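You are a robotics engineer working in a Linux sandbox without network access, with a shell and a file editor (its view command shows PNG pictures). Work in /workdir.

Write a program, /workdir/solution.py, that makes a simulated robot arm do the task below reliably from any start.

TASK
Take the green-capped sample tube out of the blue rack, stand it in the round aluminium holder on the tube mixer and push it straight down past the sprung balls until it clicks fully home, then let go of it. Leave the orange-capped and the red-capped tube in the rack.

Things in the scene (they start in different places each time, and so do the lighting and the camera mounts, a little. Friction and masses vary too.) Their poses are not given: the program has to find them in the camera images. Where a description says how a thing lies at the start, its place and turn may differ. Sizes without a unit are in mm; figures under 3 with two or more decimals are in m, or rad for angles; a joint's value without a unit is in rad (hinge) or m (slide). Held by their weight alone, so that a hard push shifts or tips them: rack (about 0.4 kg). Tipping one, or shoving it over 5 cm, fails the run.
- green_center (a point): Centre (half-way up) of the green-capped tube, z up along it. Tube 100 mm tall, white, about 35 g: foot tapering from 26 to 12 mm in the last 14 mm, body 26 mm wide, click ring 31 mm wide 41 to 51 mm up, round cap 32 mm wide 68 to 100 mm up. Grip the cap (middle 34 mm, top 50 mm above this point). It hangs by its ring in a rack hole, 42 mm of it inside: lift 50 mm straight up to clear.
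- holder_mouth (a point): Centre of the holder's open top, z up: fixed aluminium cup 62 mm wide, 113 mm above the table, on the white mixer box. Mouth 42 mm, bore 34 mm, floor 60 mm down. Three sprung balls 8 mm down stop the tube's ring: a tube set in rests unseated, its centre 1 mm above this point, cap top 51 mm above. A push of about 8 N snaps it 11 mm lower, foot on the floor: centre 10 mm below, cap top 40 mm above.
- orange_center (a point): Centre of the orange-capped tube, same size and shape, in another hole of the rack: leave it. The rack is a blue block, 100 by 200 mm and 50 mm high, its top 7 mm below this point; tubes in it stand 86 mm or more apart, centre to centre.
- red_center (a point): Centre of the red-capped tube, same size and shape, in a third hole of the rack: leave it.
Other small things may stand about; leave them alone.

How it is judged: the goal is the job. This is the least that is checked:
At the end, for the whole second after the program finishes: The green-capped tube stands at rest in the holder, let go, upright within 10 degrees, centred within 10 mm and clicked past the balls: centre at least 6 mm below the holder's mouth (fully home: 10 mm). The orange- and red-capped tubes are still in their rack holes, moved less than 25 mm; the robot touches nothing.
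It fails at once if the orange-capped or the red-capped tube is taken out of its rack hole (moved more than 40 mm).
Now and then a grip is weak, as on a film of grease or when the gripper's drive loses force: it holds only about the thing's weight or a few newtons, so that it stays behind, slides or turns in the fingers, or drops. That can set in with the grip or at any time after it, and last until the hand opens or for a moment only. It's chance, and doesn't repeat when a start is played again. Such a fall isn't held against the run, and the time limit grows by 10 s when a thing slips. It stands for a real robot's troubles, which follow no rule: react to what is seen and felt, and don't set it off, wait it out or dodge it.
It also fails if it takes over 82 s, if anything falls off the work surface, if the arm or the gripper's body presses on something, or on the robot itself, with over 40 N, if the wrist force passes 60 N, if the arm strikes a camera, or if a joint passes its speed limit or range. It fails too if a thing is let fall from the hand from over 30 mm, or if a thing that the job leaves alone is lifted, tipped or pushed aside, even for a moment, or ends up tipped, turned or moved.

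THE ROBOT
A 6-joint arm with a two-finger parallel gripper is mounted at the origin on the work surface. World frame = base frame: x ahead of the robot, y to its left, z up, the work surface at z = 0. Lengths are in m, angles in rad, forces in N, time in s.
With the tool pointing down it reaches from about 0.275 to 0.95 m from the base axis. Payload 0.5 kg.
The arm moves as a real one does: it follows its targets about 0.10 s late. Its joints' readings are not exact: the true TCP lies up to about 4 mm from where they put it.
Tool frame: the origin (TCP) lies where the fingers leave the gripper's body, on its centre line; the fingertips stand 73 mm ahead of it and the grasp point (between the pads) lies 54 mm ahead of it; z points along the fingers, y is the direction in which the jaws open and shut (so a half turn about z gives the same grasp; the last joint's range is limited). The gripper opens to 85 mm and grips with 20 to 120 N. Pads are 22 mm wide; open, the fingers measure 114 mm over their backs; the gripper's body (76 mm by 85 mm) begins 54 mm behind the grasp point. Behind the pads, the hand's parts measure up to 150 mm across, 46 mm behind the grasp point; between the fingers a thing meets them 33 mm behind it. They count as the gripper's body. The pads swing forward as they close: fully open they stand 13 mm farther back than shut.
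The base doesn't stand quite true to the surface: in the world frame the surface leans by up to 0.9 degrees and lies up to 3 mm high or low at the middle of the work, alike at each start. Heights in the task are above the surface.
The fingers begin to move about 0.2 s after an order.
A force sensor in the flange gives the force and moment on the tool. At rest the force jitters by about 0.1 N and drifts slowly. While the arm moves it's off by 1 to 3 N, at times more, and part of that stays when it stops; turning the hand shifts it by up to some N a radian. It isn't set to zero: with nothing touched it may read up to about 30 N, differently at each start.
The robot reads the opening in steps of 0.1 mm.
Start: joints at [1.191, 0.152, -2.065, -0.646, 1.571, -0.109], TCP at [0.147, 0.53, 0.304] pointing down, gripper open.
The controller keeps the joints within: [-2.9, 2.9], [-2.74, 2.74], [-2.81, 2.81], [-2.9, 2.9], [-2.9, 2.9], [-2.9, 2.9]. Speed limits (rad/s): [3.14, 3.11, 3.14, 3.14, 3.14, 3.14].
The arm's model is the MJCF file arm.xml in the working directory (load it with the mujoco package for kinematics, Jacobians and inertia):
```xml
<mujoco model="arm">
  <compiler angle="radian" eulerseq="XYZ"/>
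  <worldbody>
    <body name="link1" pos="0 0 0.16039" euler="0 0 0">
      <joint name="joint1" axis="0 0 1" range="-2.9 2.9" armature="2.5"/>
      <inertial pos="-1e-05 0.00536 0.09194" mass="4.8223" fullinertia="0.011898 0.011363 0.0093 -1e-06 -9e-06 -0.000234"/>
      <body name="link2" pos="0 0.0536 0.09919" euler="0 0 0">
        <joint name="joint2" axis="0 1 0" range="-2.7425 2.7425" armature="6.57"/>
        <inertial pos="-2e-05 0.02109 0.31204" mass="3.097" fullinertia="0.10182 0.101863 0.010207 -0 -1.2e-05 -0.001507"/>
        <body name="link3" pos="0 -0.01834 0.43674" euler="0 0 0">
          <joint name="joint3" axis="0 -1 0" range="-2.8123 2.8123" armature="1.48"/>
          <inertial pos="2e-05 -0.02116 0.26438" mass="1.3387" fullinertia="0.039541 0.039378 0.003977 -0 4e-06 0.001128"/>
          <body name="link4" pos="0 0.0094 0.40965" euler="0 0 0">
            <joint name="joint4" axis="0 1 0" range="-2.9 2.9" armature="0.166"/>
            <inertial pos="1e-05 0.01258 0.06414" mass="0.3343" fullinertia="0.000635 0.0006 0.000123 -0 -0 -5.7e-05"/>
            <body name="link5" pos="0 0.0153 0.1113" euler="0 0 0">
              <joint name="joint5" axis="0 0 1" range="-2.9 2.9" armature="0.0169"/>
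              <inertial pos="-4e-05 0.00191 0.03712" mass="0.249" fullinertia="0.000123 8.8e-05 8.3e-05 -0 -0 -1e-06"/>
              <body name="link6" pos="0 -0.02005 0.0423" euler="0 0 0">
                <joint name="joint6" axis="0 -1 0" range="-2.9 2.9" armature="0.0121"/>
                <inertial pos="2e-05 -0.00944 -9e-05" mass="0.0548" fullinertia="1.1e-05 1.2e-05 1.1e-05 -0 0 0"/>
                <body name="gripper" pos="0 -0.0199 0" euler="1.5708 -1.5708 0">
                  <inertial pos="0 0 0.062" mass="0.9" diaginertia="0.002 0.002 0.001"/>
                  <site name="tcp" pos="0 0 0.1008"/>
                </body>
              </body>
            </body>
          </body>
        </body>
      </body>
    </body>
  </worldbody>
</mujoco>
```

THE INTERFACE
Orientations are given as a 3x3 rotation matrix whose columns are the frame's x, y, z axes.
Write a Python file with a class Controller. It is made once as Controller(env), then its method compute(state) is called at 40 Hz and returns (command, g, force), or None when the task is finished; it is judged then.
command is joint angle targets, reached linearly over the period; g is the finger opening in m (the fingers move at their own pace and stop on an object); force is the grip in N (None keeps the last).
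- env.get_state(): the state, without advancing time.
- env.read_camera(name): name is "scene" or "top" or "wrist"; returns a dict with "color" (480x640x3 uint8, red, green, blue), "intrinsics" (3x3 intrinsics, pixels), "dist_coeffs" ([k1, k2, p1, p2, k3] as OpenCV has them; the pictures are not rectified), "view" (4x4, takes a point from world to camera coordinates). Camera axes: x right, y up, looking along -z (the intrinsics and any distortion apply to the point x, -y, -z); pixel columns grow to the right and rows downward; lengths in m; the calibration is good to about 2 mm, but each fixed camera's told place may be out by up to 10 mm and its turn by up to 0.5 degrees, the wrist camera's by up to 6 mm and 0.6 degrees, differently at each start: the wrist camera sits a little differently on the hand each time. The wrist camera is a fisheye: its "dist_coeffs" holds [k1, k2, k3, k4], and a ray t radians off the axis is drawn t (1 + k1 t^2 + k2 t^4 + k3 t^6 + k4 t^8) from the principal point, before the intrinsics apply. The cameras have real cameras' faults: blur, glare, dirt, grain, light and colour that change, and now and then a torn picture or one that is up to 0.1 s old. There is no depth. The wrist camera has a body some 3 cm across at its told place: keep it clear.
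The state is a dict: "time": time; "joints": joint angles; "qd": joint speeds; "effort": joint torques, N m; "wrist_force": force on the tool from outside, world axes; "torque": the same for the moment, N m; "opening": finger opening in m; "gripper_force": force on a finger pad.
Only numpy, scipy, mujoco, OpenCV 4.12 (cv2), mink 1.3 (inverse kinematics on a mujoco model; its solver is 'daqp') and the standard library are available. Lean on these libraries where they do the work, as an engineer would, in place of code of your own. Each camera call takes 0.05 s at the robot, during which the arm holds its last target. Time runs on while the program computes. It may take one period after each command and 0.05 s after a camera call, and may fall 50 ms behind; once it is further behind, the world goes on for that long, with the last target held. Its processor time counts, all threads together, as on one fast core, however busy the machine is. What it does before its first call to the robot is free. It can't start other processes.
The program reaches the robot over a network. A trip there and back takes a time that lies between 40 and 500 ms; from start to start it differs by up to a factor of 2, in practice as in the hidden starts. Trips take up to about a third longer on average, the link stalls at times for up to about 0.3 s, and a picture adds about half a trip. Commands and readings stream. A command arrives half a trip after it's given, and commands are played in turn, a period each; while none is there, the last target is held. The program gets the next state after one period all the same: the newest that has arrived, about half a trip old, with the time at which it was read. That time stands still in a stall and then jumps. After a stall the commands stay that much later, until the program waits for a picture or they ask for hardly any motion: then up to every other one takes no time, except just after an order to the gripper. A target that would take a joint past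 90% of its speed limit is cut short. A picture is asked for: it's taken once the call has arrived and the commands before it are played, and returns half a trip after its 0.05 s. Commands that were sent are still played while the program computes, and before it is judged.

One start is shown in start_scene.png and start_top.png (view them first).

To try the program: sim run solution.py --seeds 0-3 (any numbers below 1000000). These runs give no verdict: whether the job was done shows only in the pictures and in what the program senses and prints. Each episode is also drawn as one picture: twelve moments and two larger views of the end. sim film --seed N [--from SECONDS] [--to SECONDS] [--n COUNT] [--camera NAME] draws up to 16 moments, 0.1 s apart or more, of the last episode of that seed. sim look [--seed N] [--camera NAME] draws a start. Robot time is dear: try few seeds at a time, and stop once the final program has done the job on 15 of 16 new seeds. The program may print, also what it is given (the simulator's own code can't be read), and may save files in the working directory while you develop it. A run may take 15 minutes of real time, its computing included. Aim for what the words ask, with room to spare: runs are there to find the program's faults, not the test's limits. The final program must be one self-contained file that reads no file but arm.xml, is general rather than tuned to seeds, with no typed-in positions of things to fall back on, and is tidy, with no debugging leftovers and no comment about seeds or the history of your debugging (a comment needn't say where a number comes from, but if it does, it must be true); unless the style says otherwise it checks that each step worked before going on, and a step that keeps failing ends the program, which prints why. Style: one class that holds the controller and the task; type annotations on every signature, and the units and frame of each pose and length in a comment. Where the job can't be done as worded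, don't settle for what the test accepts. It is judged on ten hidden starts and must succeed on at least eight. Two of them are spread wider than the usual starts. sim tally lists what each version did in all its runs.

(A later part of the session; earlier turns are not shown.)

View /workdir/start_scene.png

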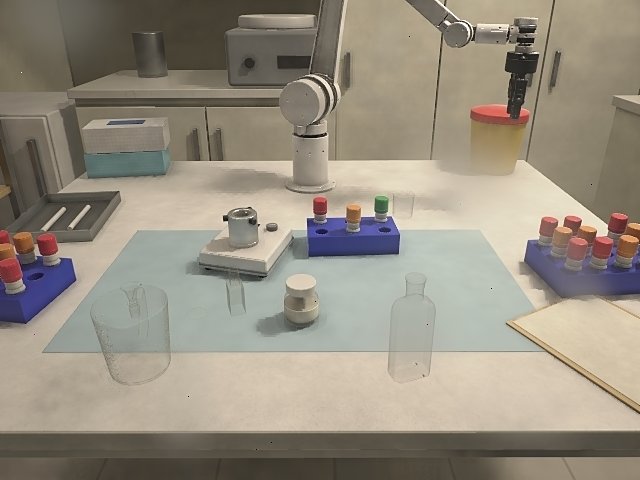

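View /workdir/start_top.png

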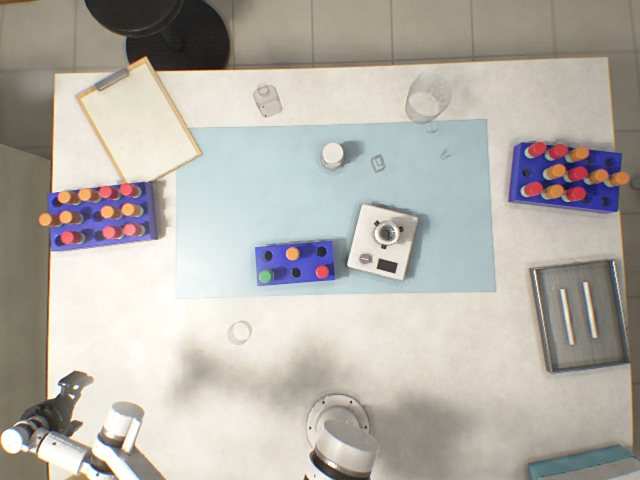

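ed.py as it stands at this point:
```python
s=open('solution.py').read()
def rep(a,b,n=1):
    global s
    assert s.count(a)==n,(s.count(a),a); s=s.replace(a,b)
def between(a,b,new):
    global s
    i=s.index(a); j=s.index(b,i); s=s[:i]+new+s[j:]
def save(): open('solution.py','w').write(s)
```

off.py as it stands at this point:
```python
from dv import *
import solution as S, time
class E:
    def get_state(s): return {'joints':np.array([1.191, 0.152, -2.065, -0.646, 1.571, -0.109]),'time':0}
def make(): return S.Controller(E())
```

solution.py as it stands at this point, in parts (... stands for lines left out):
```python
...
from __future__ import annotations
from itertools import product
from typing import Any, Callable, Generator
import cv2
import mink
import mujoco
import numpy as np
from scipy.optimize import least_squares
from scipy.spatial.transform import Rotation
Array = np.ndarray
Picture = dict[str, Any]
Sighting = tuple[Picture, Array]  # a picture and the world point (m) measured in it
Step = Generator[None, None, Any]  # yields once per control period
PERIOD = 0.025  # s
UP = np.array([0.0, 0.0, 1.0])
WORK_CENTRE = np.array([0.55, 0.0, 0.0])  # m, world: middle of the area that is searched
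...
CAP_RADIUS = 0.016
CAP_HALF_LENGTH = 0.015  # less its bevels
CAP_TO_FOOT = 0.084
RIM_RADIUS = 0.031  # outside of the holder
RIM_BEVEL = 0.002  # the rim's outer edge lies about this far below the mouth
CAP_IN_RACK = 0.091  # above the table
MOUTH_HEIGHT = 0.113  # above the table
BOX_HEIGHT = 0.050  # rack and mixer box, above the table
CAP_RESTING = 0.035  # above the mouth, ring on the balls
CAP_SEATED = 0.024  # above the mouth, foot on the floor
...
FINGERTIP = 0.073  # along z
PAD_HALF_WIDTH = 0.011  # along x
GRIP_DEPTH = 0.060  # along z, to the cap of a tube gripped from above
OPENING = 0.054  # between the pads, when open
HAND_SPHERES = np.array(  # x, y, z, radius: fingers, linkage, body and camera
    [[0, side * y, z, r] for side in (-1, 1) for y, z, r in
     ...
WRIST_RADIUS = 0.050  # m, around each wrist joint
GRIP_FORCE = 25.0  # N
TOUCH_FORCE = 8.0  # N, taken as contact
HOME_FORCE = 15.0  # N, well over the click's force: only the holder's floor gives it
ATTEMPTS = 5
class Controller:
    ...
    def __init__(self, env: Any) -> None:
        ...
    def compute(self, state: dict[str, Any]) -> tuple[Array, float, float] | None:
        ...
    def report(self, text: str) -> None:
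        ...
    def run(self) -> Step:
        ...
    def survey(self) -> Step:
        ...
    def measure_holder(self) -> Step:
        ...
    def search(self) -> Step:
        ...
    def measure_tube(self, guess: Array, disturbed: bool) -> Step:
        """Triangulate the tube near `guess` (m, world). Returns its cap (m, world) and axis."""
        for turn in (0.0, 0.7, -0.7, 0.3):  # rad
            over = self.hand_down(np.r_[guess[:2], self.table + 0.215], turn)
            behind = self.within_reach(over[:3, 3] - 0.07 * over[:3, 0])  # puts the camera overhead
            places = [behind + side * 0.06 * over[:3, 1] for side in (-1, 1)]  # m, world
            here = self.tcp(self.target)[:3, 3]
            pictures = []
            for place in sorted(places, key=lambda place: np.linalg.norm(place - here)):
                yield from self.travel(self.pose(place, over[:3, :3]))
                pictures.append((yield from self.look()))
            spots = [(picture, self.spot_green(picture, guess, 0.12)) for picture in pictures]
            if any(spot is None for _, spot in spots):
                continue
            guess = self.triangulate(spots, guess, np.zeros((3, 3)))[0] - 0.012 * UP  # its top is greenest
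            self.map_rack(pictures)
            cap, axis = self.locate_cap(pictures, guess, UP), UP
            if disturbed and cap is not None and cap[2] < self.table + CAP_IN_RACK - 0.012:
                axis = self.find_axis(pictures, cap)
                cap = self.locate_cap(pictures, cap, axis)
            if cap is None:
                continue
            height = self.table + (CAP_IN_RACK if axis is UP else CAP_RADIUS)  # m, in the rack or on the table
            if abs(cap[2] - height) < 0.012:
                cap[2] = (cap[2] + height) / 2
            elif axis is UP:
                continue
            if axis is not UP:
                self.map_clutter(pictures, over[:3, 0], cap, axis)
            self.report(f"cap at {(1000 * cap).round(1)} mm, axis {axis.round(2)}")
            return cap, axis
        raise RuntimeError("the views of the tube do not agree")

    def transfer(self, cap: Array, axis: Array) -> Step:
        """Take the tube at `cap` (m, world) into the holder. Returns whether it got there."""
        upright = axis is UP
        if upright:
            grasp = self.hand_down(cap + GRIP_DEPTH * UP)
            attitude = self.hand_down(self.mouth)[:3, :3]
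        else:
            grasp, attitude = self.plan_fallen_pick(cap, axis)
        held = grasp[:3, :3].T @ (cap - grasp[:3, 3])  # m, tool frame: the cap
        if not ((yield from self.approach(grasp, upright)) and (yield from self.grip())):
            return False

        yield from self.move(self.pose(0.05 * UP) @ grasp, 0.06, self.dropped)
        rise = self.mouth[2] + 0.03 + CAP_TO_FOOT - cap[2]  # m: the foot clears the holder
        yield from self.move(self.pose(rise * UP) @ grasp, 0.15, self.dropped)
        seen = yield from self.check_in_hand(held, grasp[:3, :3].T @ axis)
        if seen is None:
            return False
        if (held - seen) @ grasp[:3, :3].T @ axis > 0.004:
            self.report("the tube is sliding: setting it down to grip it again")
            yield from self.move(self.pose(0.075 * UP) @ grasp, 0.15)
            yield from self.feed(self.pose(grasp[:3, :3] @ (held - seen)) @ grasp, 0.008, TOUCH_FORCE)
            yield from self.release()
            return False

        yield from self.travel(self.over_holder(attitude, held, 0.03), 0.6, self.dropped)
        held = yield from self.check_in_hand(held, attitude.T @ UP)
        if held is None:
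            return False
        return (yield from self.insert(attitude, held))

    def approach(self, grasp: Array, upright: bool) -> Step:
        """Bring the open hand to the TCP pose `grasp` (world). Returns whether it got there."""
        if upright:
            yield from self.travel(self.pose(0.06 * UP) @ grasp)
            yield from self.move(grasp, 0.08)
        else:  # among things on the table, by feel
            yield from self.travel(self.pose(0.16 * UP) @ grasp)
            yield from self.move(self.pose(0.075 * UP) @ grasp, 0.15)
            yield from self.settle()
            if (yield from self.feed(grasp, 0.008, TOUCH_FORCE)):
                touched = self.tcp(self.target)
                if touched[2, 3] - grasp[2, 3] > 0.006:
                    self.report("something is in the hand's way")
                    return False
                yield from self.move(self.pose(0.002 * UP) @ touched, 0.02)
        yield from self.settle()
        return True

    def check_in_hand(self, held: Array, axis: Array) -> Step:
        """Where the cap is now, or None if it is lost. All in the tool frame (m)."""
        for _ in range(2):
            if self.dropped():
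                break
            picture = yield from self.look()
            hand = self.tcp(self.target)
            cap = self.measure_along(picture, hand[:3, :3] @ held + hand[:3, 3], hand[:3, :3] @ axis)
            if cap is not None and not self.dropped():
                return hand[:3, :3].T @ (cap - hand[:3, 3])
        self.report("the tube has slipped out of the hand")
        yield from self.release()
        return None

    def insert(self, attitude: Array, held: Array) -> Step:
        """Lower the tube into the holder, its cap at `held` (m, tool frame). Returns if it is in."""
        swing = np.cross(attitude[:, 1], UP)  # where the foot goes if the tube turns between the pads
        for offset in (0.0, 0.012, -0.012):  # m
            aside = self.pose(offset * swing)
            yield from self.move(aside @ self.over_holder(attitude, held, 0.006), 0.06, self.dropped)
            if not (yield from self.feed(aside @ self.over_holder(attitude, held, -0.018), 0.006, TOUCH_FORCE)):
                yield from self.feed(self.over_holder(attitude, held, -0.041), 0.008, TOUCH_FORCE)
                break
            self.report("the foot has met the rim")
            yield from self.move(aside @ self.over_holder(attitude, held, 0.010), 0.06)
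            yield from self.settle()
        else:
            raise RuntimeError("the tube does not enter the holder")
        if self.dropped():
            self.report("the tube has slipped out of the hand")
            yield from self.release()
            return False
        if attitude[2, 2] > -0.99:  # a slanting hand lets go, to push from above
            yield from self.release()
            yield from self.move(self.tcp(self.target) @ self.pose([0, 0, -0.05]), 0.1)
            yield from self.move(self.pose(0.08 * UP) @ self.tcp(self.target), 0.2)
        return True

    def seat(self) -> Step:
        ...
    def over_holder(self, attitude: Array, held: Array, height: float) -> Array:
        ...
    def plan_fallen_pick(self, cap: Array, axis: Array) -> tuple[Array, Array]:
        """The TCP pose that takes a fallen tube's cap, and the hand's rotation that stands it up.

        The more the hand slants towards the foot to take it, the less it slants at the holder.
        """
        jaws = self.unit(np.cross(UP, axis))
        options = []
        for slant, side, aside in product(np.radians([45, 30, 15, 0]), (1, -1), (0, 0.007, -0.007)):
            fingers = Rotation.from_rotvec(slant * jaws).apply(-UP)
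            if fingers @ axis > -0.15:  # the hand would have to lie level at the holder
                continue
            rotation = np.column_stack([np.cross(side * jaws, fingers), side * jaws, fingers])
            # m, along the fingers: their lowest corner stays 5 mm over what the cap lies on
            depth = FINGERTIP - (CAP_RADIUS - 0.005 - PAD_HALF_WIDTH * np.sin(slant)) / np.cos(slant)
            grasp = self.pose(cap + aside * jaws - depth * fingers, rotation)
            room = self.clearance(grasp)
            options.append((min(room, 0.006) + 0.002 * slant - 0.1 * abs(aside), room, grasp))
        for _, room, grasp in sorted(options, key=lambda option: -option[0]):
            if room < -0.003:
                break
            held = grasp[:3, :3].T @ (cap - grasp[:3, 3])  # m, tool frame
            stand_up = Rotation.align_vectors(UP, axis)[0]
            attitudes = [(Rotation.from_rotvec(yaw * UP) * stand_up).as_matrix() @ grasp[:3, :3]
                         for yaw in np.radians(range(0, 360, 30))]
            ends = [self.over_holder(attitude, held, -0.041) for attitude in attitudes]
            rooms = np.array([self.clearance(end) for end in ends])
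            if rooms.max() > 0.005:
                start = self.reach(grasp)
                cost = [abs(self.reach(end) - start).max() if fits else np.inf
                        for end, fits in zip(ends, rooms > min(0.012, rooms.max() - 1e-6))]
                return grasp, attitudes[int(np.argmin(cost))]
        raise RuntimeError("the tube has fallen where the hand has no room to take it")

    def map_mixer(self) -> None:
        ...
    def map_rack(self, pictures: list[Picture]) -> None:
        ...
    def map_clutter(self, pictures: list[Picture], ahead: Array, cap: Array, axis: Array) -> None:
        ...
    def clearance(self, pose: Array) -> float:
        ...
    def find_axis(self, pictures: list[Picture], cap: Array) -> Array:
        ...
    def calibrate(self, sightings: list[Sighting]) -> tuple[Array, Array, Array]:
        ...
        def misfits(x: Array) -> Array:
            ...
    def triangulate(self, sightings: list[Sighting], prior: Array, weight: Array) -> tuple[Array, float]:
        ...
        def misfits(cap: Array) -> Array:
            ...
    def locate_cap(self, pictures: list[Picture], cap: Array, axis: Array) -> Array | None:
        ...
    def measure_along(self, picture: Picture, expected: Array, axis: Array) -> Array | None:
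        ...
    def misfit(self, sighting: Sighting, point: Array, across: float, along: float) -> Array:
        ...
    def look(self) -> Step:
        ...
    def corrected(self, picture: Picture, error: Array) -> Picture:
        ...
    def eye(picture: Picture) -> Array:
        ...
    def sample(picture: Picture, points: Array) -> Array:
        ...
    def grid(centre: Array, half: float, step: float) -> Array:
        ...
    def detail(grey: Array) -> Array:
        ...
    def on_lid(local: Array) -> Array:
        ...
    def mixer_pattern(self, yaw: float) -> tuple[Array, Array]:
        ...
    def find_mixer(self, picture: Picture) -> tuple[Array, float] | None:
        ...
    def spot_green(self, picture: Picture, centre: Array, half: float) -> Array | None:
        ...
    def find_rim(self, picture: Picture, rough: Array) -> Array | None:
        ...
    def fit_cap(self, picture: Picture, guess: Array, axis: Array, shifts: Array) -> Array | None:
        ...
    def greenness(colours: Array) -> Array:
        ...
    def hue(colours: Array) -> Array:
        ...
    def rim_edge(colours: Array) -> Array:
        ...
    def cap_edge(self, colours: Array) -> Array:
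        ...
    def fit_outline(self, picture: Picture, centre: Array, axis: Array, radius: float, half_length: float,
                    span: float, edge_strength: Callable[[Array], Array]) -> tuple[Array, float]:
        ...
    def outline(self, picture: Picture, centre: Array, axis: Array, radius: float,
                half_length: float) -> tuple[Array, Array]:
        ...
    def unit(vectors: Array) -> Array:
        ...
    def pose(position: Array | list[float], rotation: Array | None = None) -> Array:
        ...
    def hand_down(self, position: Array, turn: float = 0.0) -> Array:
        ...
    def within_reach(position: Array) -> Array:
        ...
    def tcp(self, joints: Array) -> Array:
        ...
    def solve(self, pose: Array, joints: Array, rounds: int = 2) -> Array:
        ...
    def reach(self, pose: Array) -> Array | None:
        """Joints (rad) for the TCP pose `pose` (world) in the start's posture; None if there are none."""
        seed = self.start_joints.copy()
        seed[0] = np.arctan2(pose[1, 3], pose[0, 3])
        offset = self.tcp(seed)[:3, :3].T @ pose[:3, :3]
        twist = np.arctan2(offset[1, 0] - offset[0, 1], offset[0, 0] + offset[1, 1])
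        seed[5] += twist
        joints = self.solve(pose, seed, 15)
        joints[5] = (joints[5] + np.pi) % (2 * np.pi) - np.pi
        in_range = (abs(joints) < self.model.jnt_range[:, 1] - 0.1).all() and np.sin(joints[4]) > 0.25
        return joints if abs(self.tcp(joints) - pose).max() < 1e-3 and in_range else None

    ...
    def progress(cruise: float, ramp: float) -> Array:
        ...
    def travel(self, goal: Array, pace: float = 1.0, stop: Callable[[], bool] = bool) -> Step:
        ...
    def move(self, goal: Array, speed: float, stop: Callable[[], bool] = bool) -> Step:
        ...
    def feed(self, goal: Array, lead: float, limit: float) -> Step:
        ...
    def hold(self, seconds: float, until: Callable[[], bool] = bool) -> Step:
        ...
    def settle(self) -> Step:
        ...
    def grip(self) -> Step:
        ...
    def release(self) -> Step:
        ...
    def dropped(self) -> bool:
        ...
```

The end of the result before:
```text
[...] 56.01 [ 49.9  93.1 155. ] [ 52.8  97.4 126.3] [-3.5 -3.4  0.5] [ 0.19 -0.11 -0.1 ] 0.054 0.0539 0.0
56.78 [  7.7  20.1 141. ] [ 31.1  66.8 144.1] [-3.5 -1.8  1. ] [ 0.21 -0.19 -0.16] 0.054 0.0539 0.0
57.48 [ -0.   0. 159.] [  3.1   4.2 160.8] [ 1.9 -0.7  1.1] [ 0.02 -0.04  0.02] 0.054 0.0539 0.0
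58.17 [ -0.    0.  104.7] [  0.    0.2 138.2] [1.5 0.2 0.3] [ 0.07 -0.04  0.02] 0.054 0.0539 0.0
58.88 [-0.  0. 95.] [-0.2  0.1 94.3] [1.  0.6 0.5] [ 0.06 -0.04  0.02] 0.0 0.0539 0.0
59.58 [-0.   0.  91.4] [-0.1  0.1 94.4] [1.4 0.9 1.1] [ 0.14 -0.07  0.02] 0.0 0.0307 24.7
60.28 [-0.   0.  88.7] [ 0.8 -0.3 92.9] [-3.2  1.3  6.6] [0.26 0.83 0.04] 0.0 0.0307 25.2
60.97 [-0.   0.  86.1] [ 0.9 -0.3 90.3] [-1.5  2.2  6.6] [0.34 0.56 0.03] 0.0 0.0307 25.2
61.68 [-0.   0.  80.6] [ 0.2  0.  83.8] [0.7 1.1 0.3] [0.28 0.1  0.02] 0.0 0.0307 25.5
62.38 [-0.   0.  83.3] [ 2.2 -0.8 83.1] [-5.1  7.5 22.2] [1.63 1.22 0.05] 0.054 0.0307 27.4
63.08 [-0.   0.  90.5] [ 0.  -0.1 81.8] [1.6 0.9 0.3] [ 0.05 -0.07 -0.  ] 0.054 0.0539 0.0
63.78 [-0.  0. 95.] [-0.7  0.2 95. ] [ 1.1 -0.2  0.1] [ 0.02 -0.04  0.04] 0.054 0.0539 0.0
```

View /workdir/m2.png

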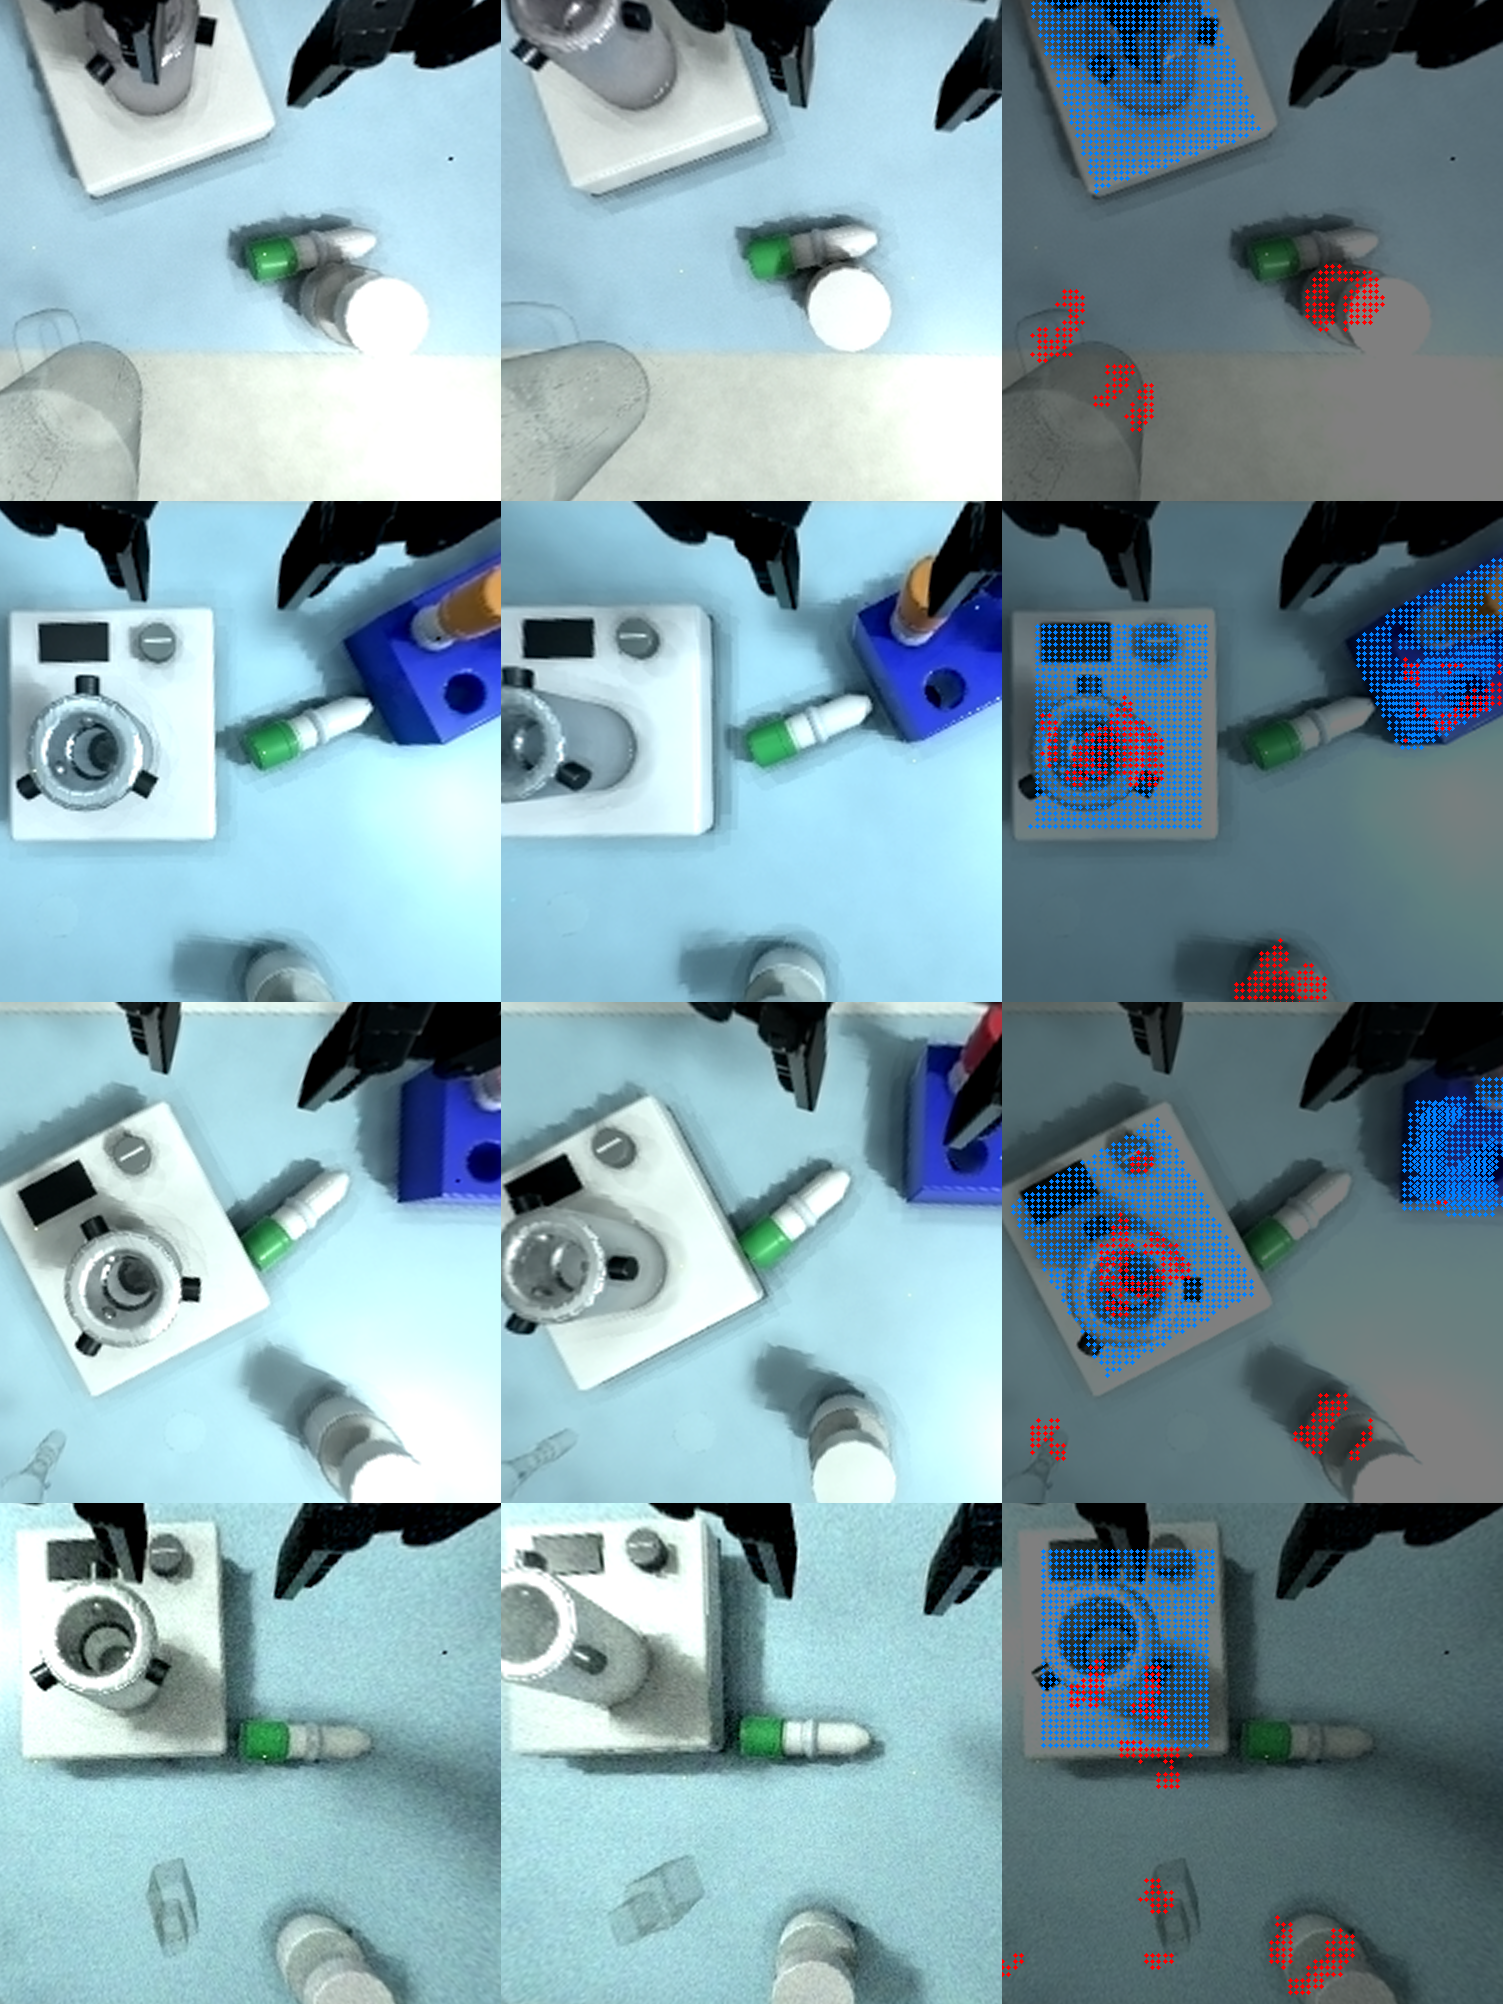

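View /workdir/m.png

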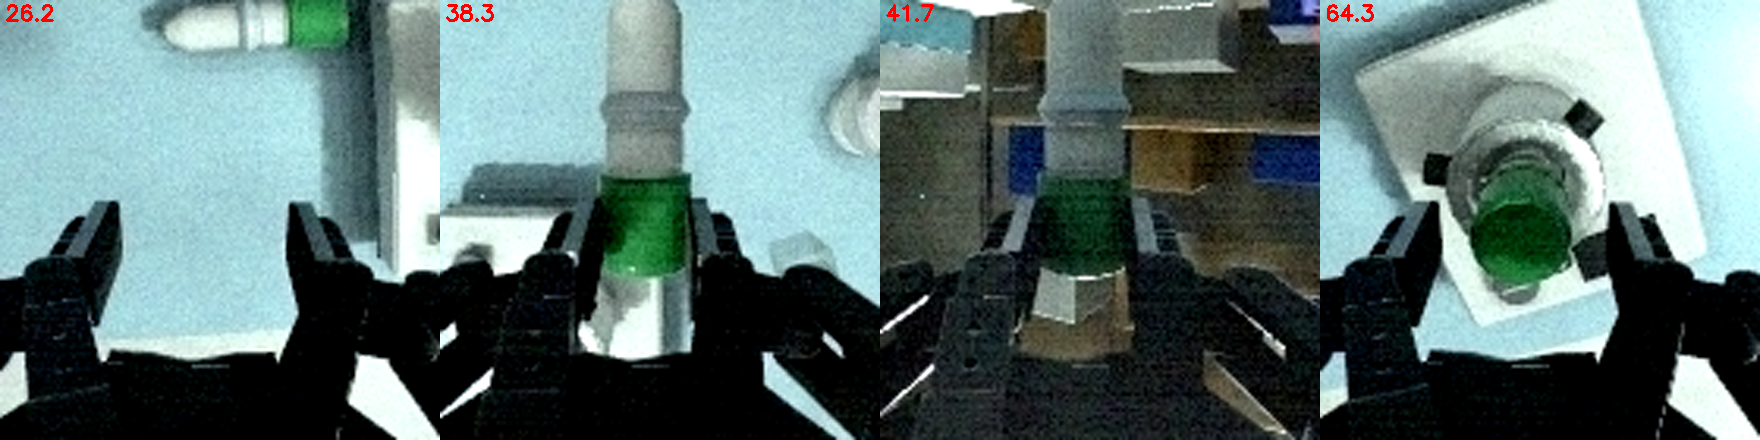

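```bash
cd /workdir; python - <<'E'
from ed import *
between("            height = self.table + (CAP_IN_RACK if axis is UP","            if axis is not UP:\n                self.map_clutter",'''            # The heights (m) at which a cap can rest are known, unless the tube is propped up.
            rests = np.array([CAP_IN_RACK] if axis is UP else [CAP_RADIUS, BOX_HEIGHT + CAP_RADIUS]) + self.table
            excess = min(cap[2] - rests, key=abs)
            if axis is UP and abs(excess) > 0.012:
                continue
            if axis is UP or axis[2] == 0:
                cap[2] -= np.clip(0.6 * excess, excess - 0.003, excess + 0.003)
''')
between("    def transfer(","    def approach(",'''    def transfer(self, cap: Array, axis: Array) -> Step:
        """Take the tube at `cap` (m, world) into the holder. Returns whether it got there."""
        upright = axis is UP
        if upright:
            grasp, attitude = self.hand_down(cap + GRIP_DEPTH * UP), self.hand_down(self.mouth)[:3, :3]
        else:
            grasp, attitude = self.plan_fallen_pick(cap, axis)
        held = grasp[:3, :3].T @ (cap - grasp[:3, 3])  # m, tool frame: the cap
        height = 0.03 if upright else 0.08  # m, of the foot over the mouth: turning the tube takes room
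        rise = self.mouth[2] + height + CAP_TO_FOOT - cap[2]  # m
        if not ((yield from self.approach(grasp, upright)) and (yield from self.pick_up(grasp, held, axis, rise))):
            return False
        yield from self.travel(self.over_holder(attitude, held, height), 0.7, self.dropped)
        held = yield from self.check_in_hand(held, attitude.T @ UP)
        return held is not None and (yield from self.insert(attitude, held))

''')
rep('''    def check_in_hand(''','''    def pick_up(self, grasp: Array, held: Array, axis: Array, rise: float) -> Step:
        """Grip at the TCP pose `grasp` (world) and lift by `rise` (m).

        Returns whether the cap has stayed at `held` (m, tool frame).
        """
        for _ in range(3):
            if not (yield from self.grip()):
                break
            yield from self.move(self.pose(0.05 * UP) @ grasp, 0.06, self.dropped)
            yield from self.move(self.pose(rise * UP) @ grasp, 0.15, self.dropped)
            seen = yield from self.check_in_hand(held, grasp[:3, :3].T @ axis)
            if seen is None:
                break
            slide = (held - seen) @ grasp[:3, :3].T @ axis  # m, towards the foot
            if slide < 0.005:
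                return True
            self.report(f"the tube has slid {1000 * slide:.0f} mm: setting it down to grip it again")
            down = self.pose(slide * axis) @ grasp
            yield from self.move(self.pose(0.055 * UP) @ down, 0.15)
            yield from self.settle()
            yield from self.feed(down, 0.008, TOUCH_FORCE)
            yield from self.release()
            if axis is not UP:  # it may roll, so it is measured again
                break
            yield from self.move(grasp, 0.05)
            yield from self.settle()
        return False

    def check_in_hand(''')
rep("yield from self.move(aside @ self.over_holder(attitude, held, 0.006), 0.06, self.dropped)","yield from self.move(aside @ self.over_holder(attitude, held, 0.008), 0.08, self.dropped)")
rep("self.pose(0.08 * UP) @ self.tcp(self.target), 0.2)","self.pose(0.10 * UP) @ self.tcp(self.target), 0.2)")
between("        for slant, side, aside in product(","            rotation = np.column_stack",'''        # Slant (rad), the camera's side, and the pads' offsets (m) across the tube and towards its foot.
        for slant, side, aside, along in product(np.radians([45, 30, 15, 0]), (1, -1), (0, 0.007, -0.007), (0, 0.008)):
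            fingers = Rotation.from_rotvec(slant * jaws).apply(-UP)
            if fingers @ axis > 0.1:  # the fingers would have to point upwards at the holder
                continue
''')
rep("cap + aside * jaws - depth * fingers","cap + aside * jaws - along * axis - depth * fingers")
rep("0.002 * slant - 0.1 * abs(aside)","0.002 * slant - 0.1 * (abs(aside) + along)")
rep("self.solve(pose, seed, 15)","self.solve(pose, seed, 25)")
save()
E
cat > off6.py <<'E'
from off import *
import sys
c=make()
def path(a,b,held,axt):
    qa,qb=c.reach(a),c.reach(b); out=[]
    F=np.vstack([c.fixtures,c.clutter])
    for u in np.linspace(0,1,21):
        T=c.tcp(qa+u*(qb-qa)); pts=[T[:3,:3]@(held-s*axt)+T[:3,3] for s in (0,0.084)]
        H=S.HAND_SPHERES; hz=((H[:,:3]@T[:3,:3].T+T[:3,3])[:,2]-H[:,3]).min()
        out.append((min(p[2] for p in pts)-c.mouth[2],hz-c.mouth[2]))
    return (np.min(out,0)*1000).round(),qa.round(2),qb.round(2)
def test(cap,axis):
    t=time.time()
    try: g,att=c.plan_fallen_pick(cap,axis)
    except RuntimeError as e: print('FAIL',cap,axis,time.time()-t); return
    t=time.time()-t; held=g[:3,:3].T@(cap-g[:3,3]); rise=c.mouth[2]+0.08+0.084-cap[2]
    ok=[c.reach(x) is not None for x in (c.pose(0.16*S.UP)@g,c.pose(rise*S.UP)@g,c.over_holder(att,held,0.08))]
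    print(round(t,2),'slant',round(np.degrees(np.arccos(-g[2,2]))),(held*1000).round(),round(c.clearance(g)*1000),ok,all(ok) and path(c.pose(rise*S.UP)@g,c.over_holder(att,held,0.08),held,g[:3,:3].T@axis))
for f,cap,ax in (('58266_5860',[713.8,-102.7,15.1],[.1,-.99,0]),('237844_5530',[541.6,-21.6,14.2],[.38,-.92,0]),('978701_5440',[528.4,-132,15.5],[.63,-.78,0]),('120147_4960',[558.2,-57.4,17],[.03,-1,0])):
    p,l,v=pickle.load(open(f'd/r_{f}.pkl','rb'))
    for k in ('mouth','table','fixtures','clutter'): setattr(c,k,v[k])
    test(np.array(cap)/1000,c.unit(np.array(ax,float)))
    L=v['clutter']; d=np.linalg.norm((L-v['mouth'])[:,:2],axis=1)
print()
rng=np.random.default_rng(0)
for i in range(30):
    a=rng.uniform(0,6.28); cap=np.array([rng.uniform(.36,.72),rng.uniform(-.08,.1),.016]); print(cap.round(2),round(a,1),end=' '); test(cap,np.array([np.cos(a),np.sin(a),0]))
E
python off6.py
```

```text
0.11 slant 45 [-0. -0. 68.] 13 [True, True, True] (array([35., 94.]), array([-0.41,  0.59, -1.31,  0.12,  2.24, -2.24]), array([-0.2 ,  0.31, -2.07, -1.09,  0.83, -1.98]))
0.09 slant 15 [ 0. -0. 65.] 8 [True, True, True] (array([57., 98.]), array([-0.23,  0.12, -1.95, -0.34,  1.78, -2.21]), array([-0.01,  0.32, -2.02, -0.35,  0.29, -1.14]))
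0.07 slant 0 [-8.  0. 62.] 6 [True, True, True] (array([74., 52.]), array([-0.35,  0.08, -2.05, -0.55,  1.57, -2.6 ]), array([-0.6 ,  1.02, -0.71,  1.41,  1.86, -0.  ]))
0.07 slant 15 [-0. -0. 65.] 9 [True, True, True] (array([60., 98.]), array([-0.3 ,  0.14, -1.96, -0.43,  1.82, -1.91]), array([-0.09,  0.37, -1.73,  0.44,  0.48, -0.54]))

[ 0.46 -0.07  0.02] 4.0 FAIL [ 0.4571 -0.0726  0.016 ] [-0.6536 -0.7569  0.    ] 0.061019182205200195
[0.65 0.08 0.02] 0.1 0.05 slant 45 [ 0.  0. 68.] 9 [True, True, True] (array([ 61., 105.]), array([ 0.05,  0.72, -0.98,  0.65,  1.53, -0.04]), array([-0.16,  0.15, -2.26, -1.1 ,  0.82,  1.2 ]))
[0.62 0.02 0.02] 3.8 0.07 slant 45 [-0. -0. 68.] 11 [True, True, True] (array([ 57., 105.]), array([-0.26,  0.31, -2.2 , -1.47,  2.17, -0.76]), array([-0.17,  0.16, -2.27, -1.16,  0.83, -2.  ]))
[ 0.65 -0.08  0.02] 5.9 0.08 slant 15 [ 8. -7. 62.] 3 [True, True, True] (array([36., 71.]), array([-0.23,  0.39, -1.55, -0.11,  1.62,  0.17]), array([-0.06,  0.56, -2.3 , -1.86,  0.31,  0.97]))
[0.37 0.05 0.02] 5.4 0.07 slant 45 [-0. -0. 68.] 11 [True, True, True] (array([39., 91.]), array([-0.27, -0.06, -2.07,  0.24,  2.  , -2.66]), array([-0.17,  0.16, -2.28, -1.16,  0.83, -2.  ]))
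[0.67 0.02 0.02] 1.1 FAIL [0.6707 0.0175 0.016 ] [0.4508 0.8926 0.    ] 0.05709409713745117
[ 0.51 -0.07  0.02] 1.9 0.08 slant 45 [ 0. -0. 68.] 11 [True, True, True] (array([ 54., 102.]), array([ 0.01,  0.12, -2.31, -1.15,  0.83,  1.16]), array([-0.67,  0.14, -2.42, -1.5 ,  2.2 ,  2.33]))
[0.6  0.04 0.02] 0.8 0.07 slant 45 [-0. -0. 68.] 11 [True, True, True] (array([ 51., 101.]), array([ 0.11,  0.49, -1.39,  0.36,  1.12,  2.63]), array([-0.72,  0.07, -2.26, -0.83,  2.35,  1.67]))
[0.5  0.1  0.02] 3.9 0.08 slant 45 [ 0.  0. 68.] 11 [True, True, True] (array([ 59., 106.]), array([-0.15,  0.1 , -2.5 , -1.6 ,  2.14, -0.7 ]), array([-0.17,  0.16, -2.29, -1.24,  0.85, -2.07]))
[0.61 0.04 0.02] 6.2 0.05 slant 15 [-0.  0. 65.] 8 [True, True, True] (array([64., 98.]), array([-0.04,  0.31, -1.67, -0.14,  1.59,  0.08]), array([-0.06,  0.27, -2.17, -0.63,  0.27,  1.82]))
[ 0.5  -0.06  0.02] 4.3 0.07 slant 0 [ 0.  0. 62.] 6 [True, True, True] (array([79., 60.]), array([-0.23, -0.  , -2.13, -0.56,  1.57, -1.41]), array([-0.8 ,  0.49, -1.63,  1.02,  2.73, -0.  ]))
[ 0.55 -0.02  0.02] 4.5 0.07 slant 15 [ 0.  0. 65.] 8 [True, True, True] (array([57., 98.]), array([-0.25,  0.09, -2.03, -0.54,  1.83, -1.64]), array([-0.09,  0.67, -2.27, -2.37,  0.5 , -2.63]))
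[0.68 0.09 0.02] 3.1 0.06 slant 45 [ 0. -0. 68.] 6 [True, True, True] (array([ 67., 116.]), array([ 0.08,  0.46, -2.07, -1.73,  1.45,  0.12]), array([-0.72,  0.08, -2.17, -0.57,  2.35,  1.43]))
[ 0.57 -0.02  0.02] 2.2 0.08 slant 45 [ 0. -0. 68.] 11 [True, True, True] (array([ 52., 102.]), array([ 0.07,  0.25, -2.27, -1.47,  0.95,  0.8 ]), array([-0.71,  0.08, -2.31, -0.99,  2.34,  1.82]))
[ 0.48 -0.01  0.02] 3.7 0.09 slant 45 [ 0.  0. 68.] 7 [True, True, True] (array([ 51., 101.]), array([-0.41,  0.02, -2.55, -1.49,  2.21, -0.84]), array([-0.16,  0.15, -2.24, -1.04,  0.81, -1.89]))
[0.44 0.03 0.02] 5.6 0.07 slant 45 [-0.  0. 68.] 11 [True, True, True] (array([53., 98.]), array([-0.22,  0.15, -1.83,  0.31,  1.9 , -2.79]), array([-0.15,  0.14, -2.13, -0.69,  0.79, -1.55]))
[0.66 0.06 0.02] 0.5 0.06 slant 45 [ 0.  7. 68.] 9 [True, True, True] (array([ 70., 122.]), array([ 0.1 ,  0.69, -1.05,  0.57,  1.28, -0.31]), array([-0.72,  0.07, -2.13, -0.44,  2.34, -1.84]))
[ 0.68 -0.07  0.02] 1.5 0.08 slant 0 [-8. -0. 62.] 6 [True, True, True] (array([45., 52.]), array([-0.2 ,  0.37, -1.67, -0.47,  1.57,  1.44]), array([-0.74,  0.62, -1.45,  1.08,  2.47, -0.  ]))
[0.41 0.   0.02] 2.1 0.08 slant 45 [-0.  0. 68.] 11 [True, True, True] (array([ 50., 101.]), array([ 0.2 , -0.11, -2.57, -1.21,  0.84,  1.1 ]), array([-0.7 ,  0.09, -2.36, -1.2 ,  2.3 ,  2.02]))
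[ 0.44 -0.07  0.02] 5.0 0.07 slant 0 [-8.  7. 62.] 4 [True, True, True] (array([80., 52.]), array([-0.29, -0.16, -2.27, -0.54,  1.57, -2.14]), array([-0.77,  0.57, -1.53,  1.05,  2.61, -0.  ]))
[ 0.43 -0.06  0.02] 2.5 0.06 slant 30 [ 0.  7. 67.] 3 [True, True, True] (array([ 55., 104.]), array([-0.17, -0.15, -2.56, -1.33,  1.36,  0.38]), array([-0.78,  0.14, -2.15, -0.42,  2.59,  1.23]))
[0.47 0.04 0.02] 3.6 0.07 slant 45 [-0. -0. 68.] 11 [True, True, True] (array([ 53., 101.]), array([-0.27,  0.03, -2.61, -1.7 ,  2.09, -0.6 ]), array([-0.16,  0.14, -2.2 , -0.91,  0.79, -1.76]))
[ 0.7  -0.01  0.02] 1.3 FAIL [ 0.6992 -0.0143  0.016 ] [0.3125 0.9499 0.    ] 0.05804586410522461
[0.59 0.09 0.02] 0.7 0.07 slant 45 [-0. -0. 68.] 11 [True, True, True] (array([49., 98.]), array([ 0.17,  0.51, -1.34,  0.44,  1.23,  2.77]), array([-0.71,  0.08, -2.31, -1.01,  2.34,  1.84]))
[0.7  0.01 0.02] 2.8 0.06 slant 45 [-0.  0. 68.] 9 [True, True, True] (array([ 73., 121.]), array([ 0.01,  0.49, -2.  , -1.66,  1.3 ,  0.28]), array([-0.16,  0.16, -2.01, -0.39,  0.81, -1.27]))
[0.58 0.1  0.02] 2.7 0.08 slant 45 [ 0. -0. 68.] 8 [True, True, True] (array([ 63., 110.]), array([ 0.23,  0.31, -2.26, -1.65,  1.1 ,  0.54]), array([-0.71,  0.09, -2.35, -1.14,  2.32,  1.97]))
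[0.53 0.06 0.02] 6.0 0.06 slant 45 [-0.  0. 68.] 11 [True, True, True] (array([42., 89.]), array([-0.08,  0.39, -1.51,  0.44,  1.75,  0.18]), array([-0.17,  0.16, -2.29, -1.24,  0.85,  1.07]))
[0.55 0.06 0.02] 3.1 0.06 slant 30 [-0.  0. 67.] 10 [True, True, True] (array([ 61., 103.]), array([ 0.01,  0.12, -2.33, -1.39,  1.56,  0.02]), array([-0.77,  0.13, -2.11, -0.29,  2.57,  1.13]))
[0.62 0.05 0.02] 2.6 0.07 slant 45 [ 0. -0. 68.] 11 [True, True, True] (array([ 50., 102.]), array([ 0.13,  0.37, -2.17, -1.64,  1.12,  0.51]), array([-0.71,  0.09, -2.12, -0.46,  2.34,  1.32]))
[0.4  0.05 0.02] 5.9 0.06 slant 45 [-0.  0. 68.] 11 [True, True, True] (array([45., 91.]), array([-0.13,  0.1 , -1.87,  0.35,  1.78,  0.21]), array([-0.16,  0.15, -2.25, -1.08,  0.82,  1.22]))
```

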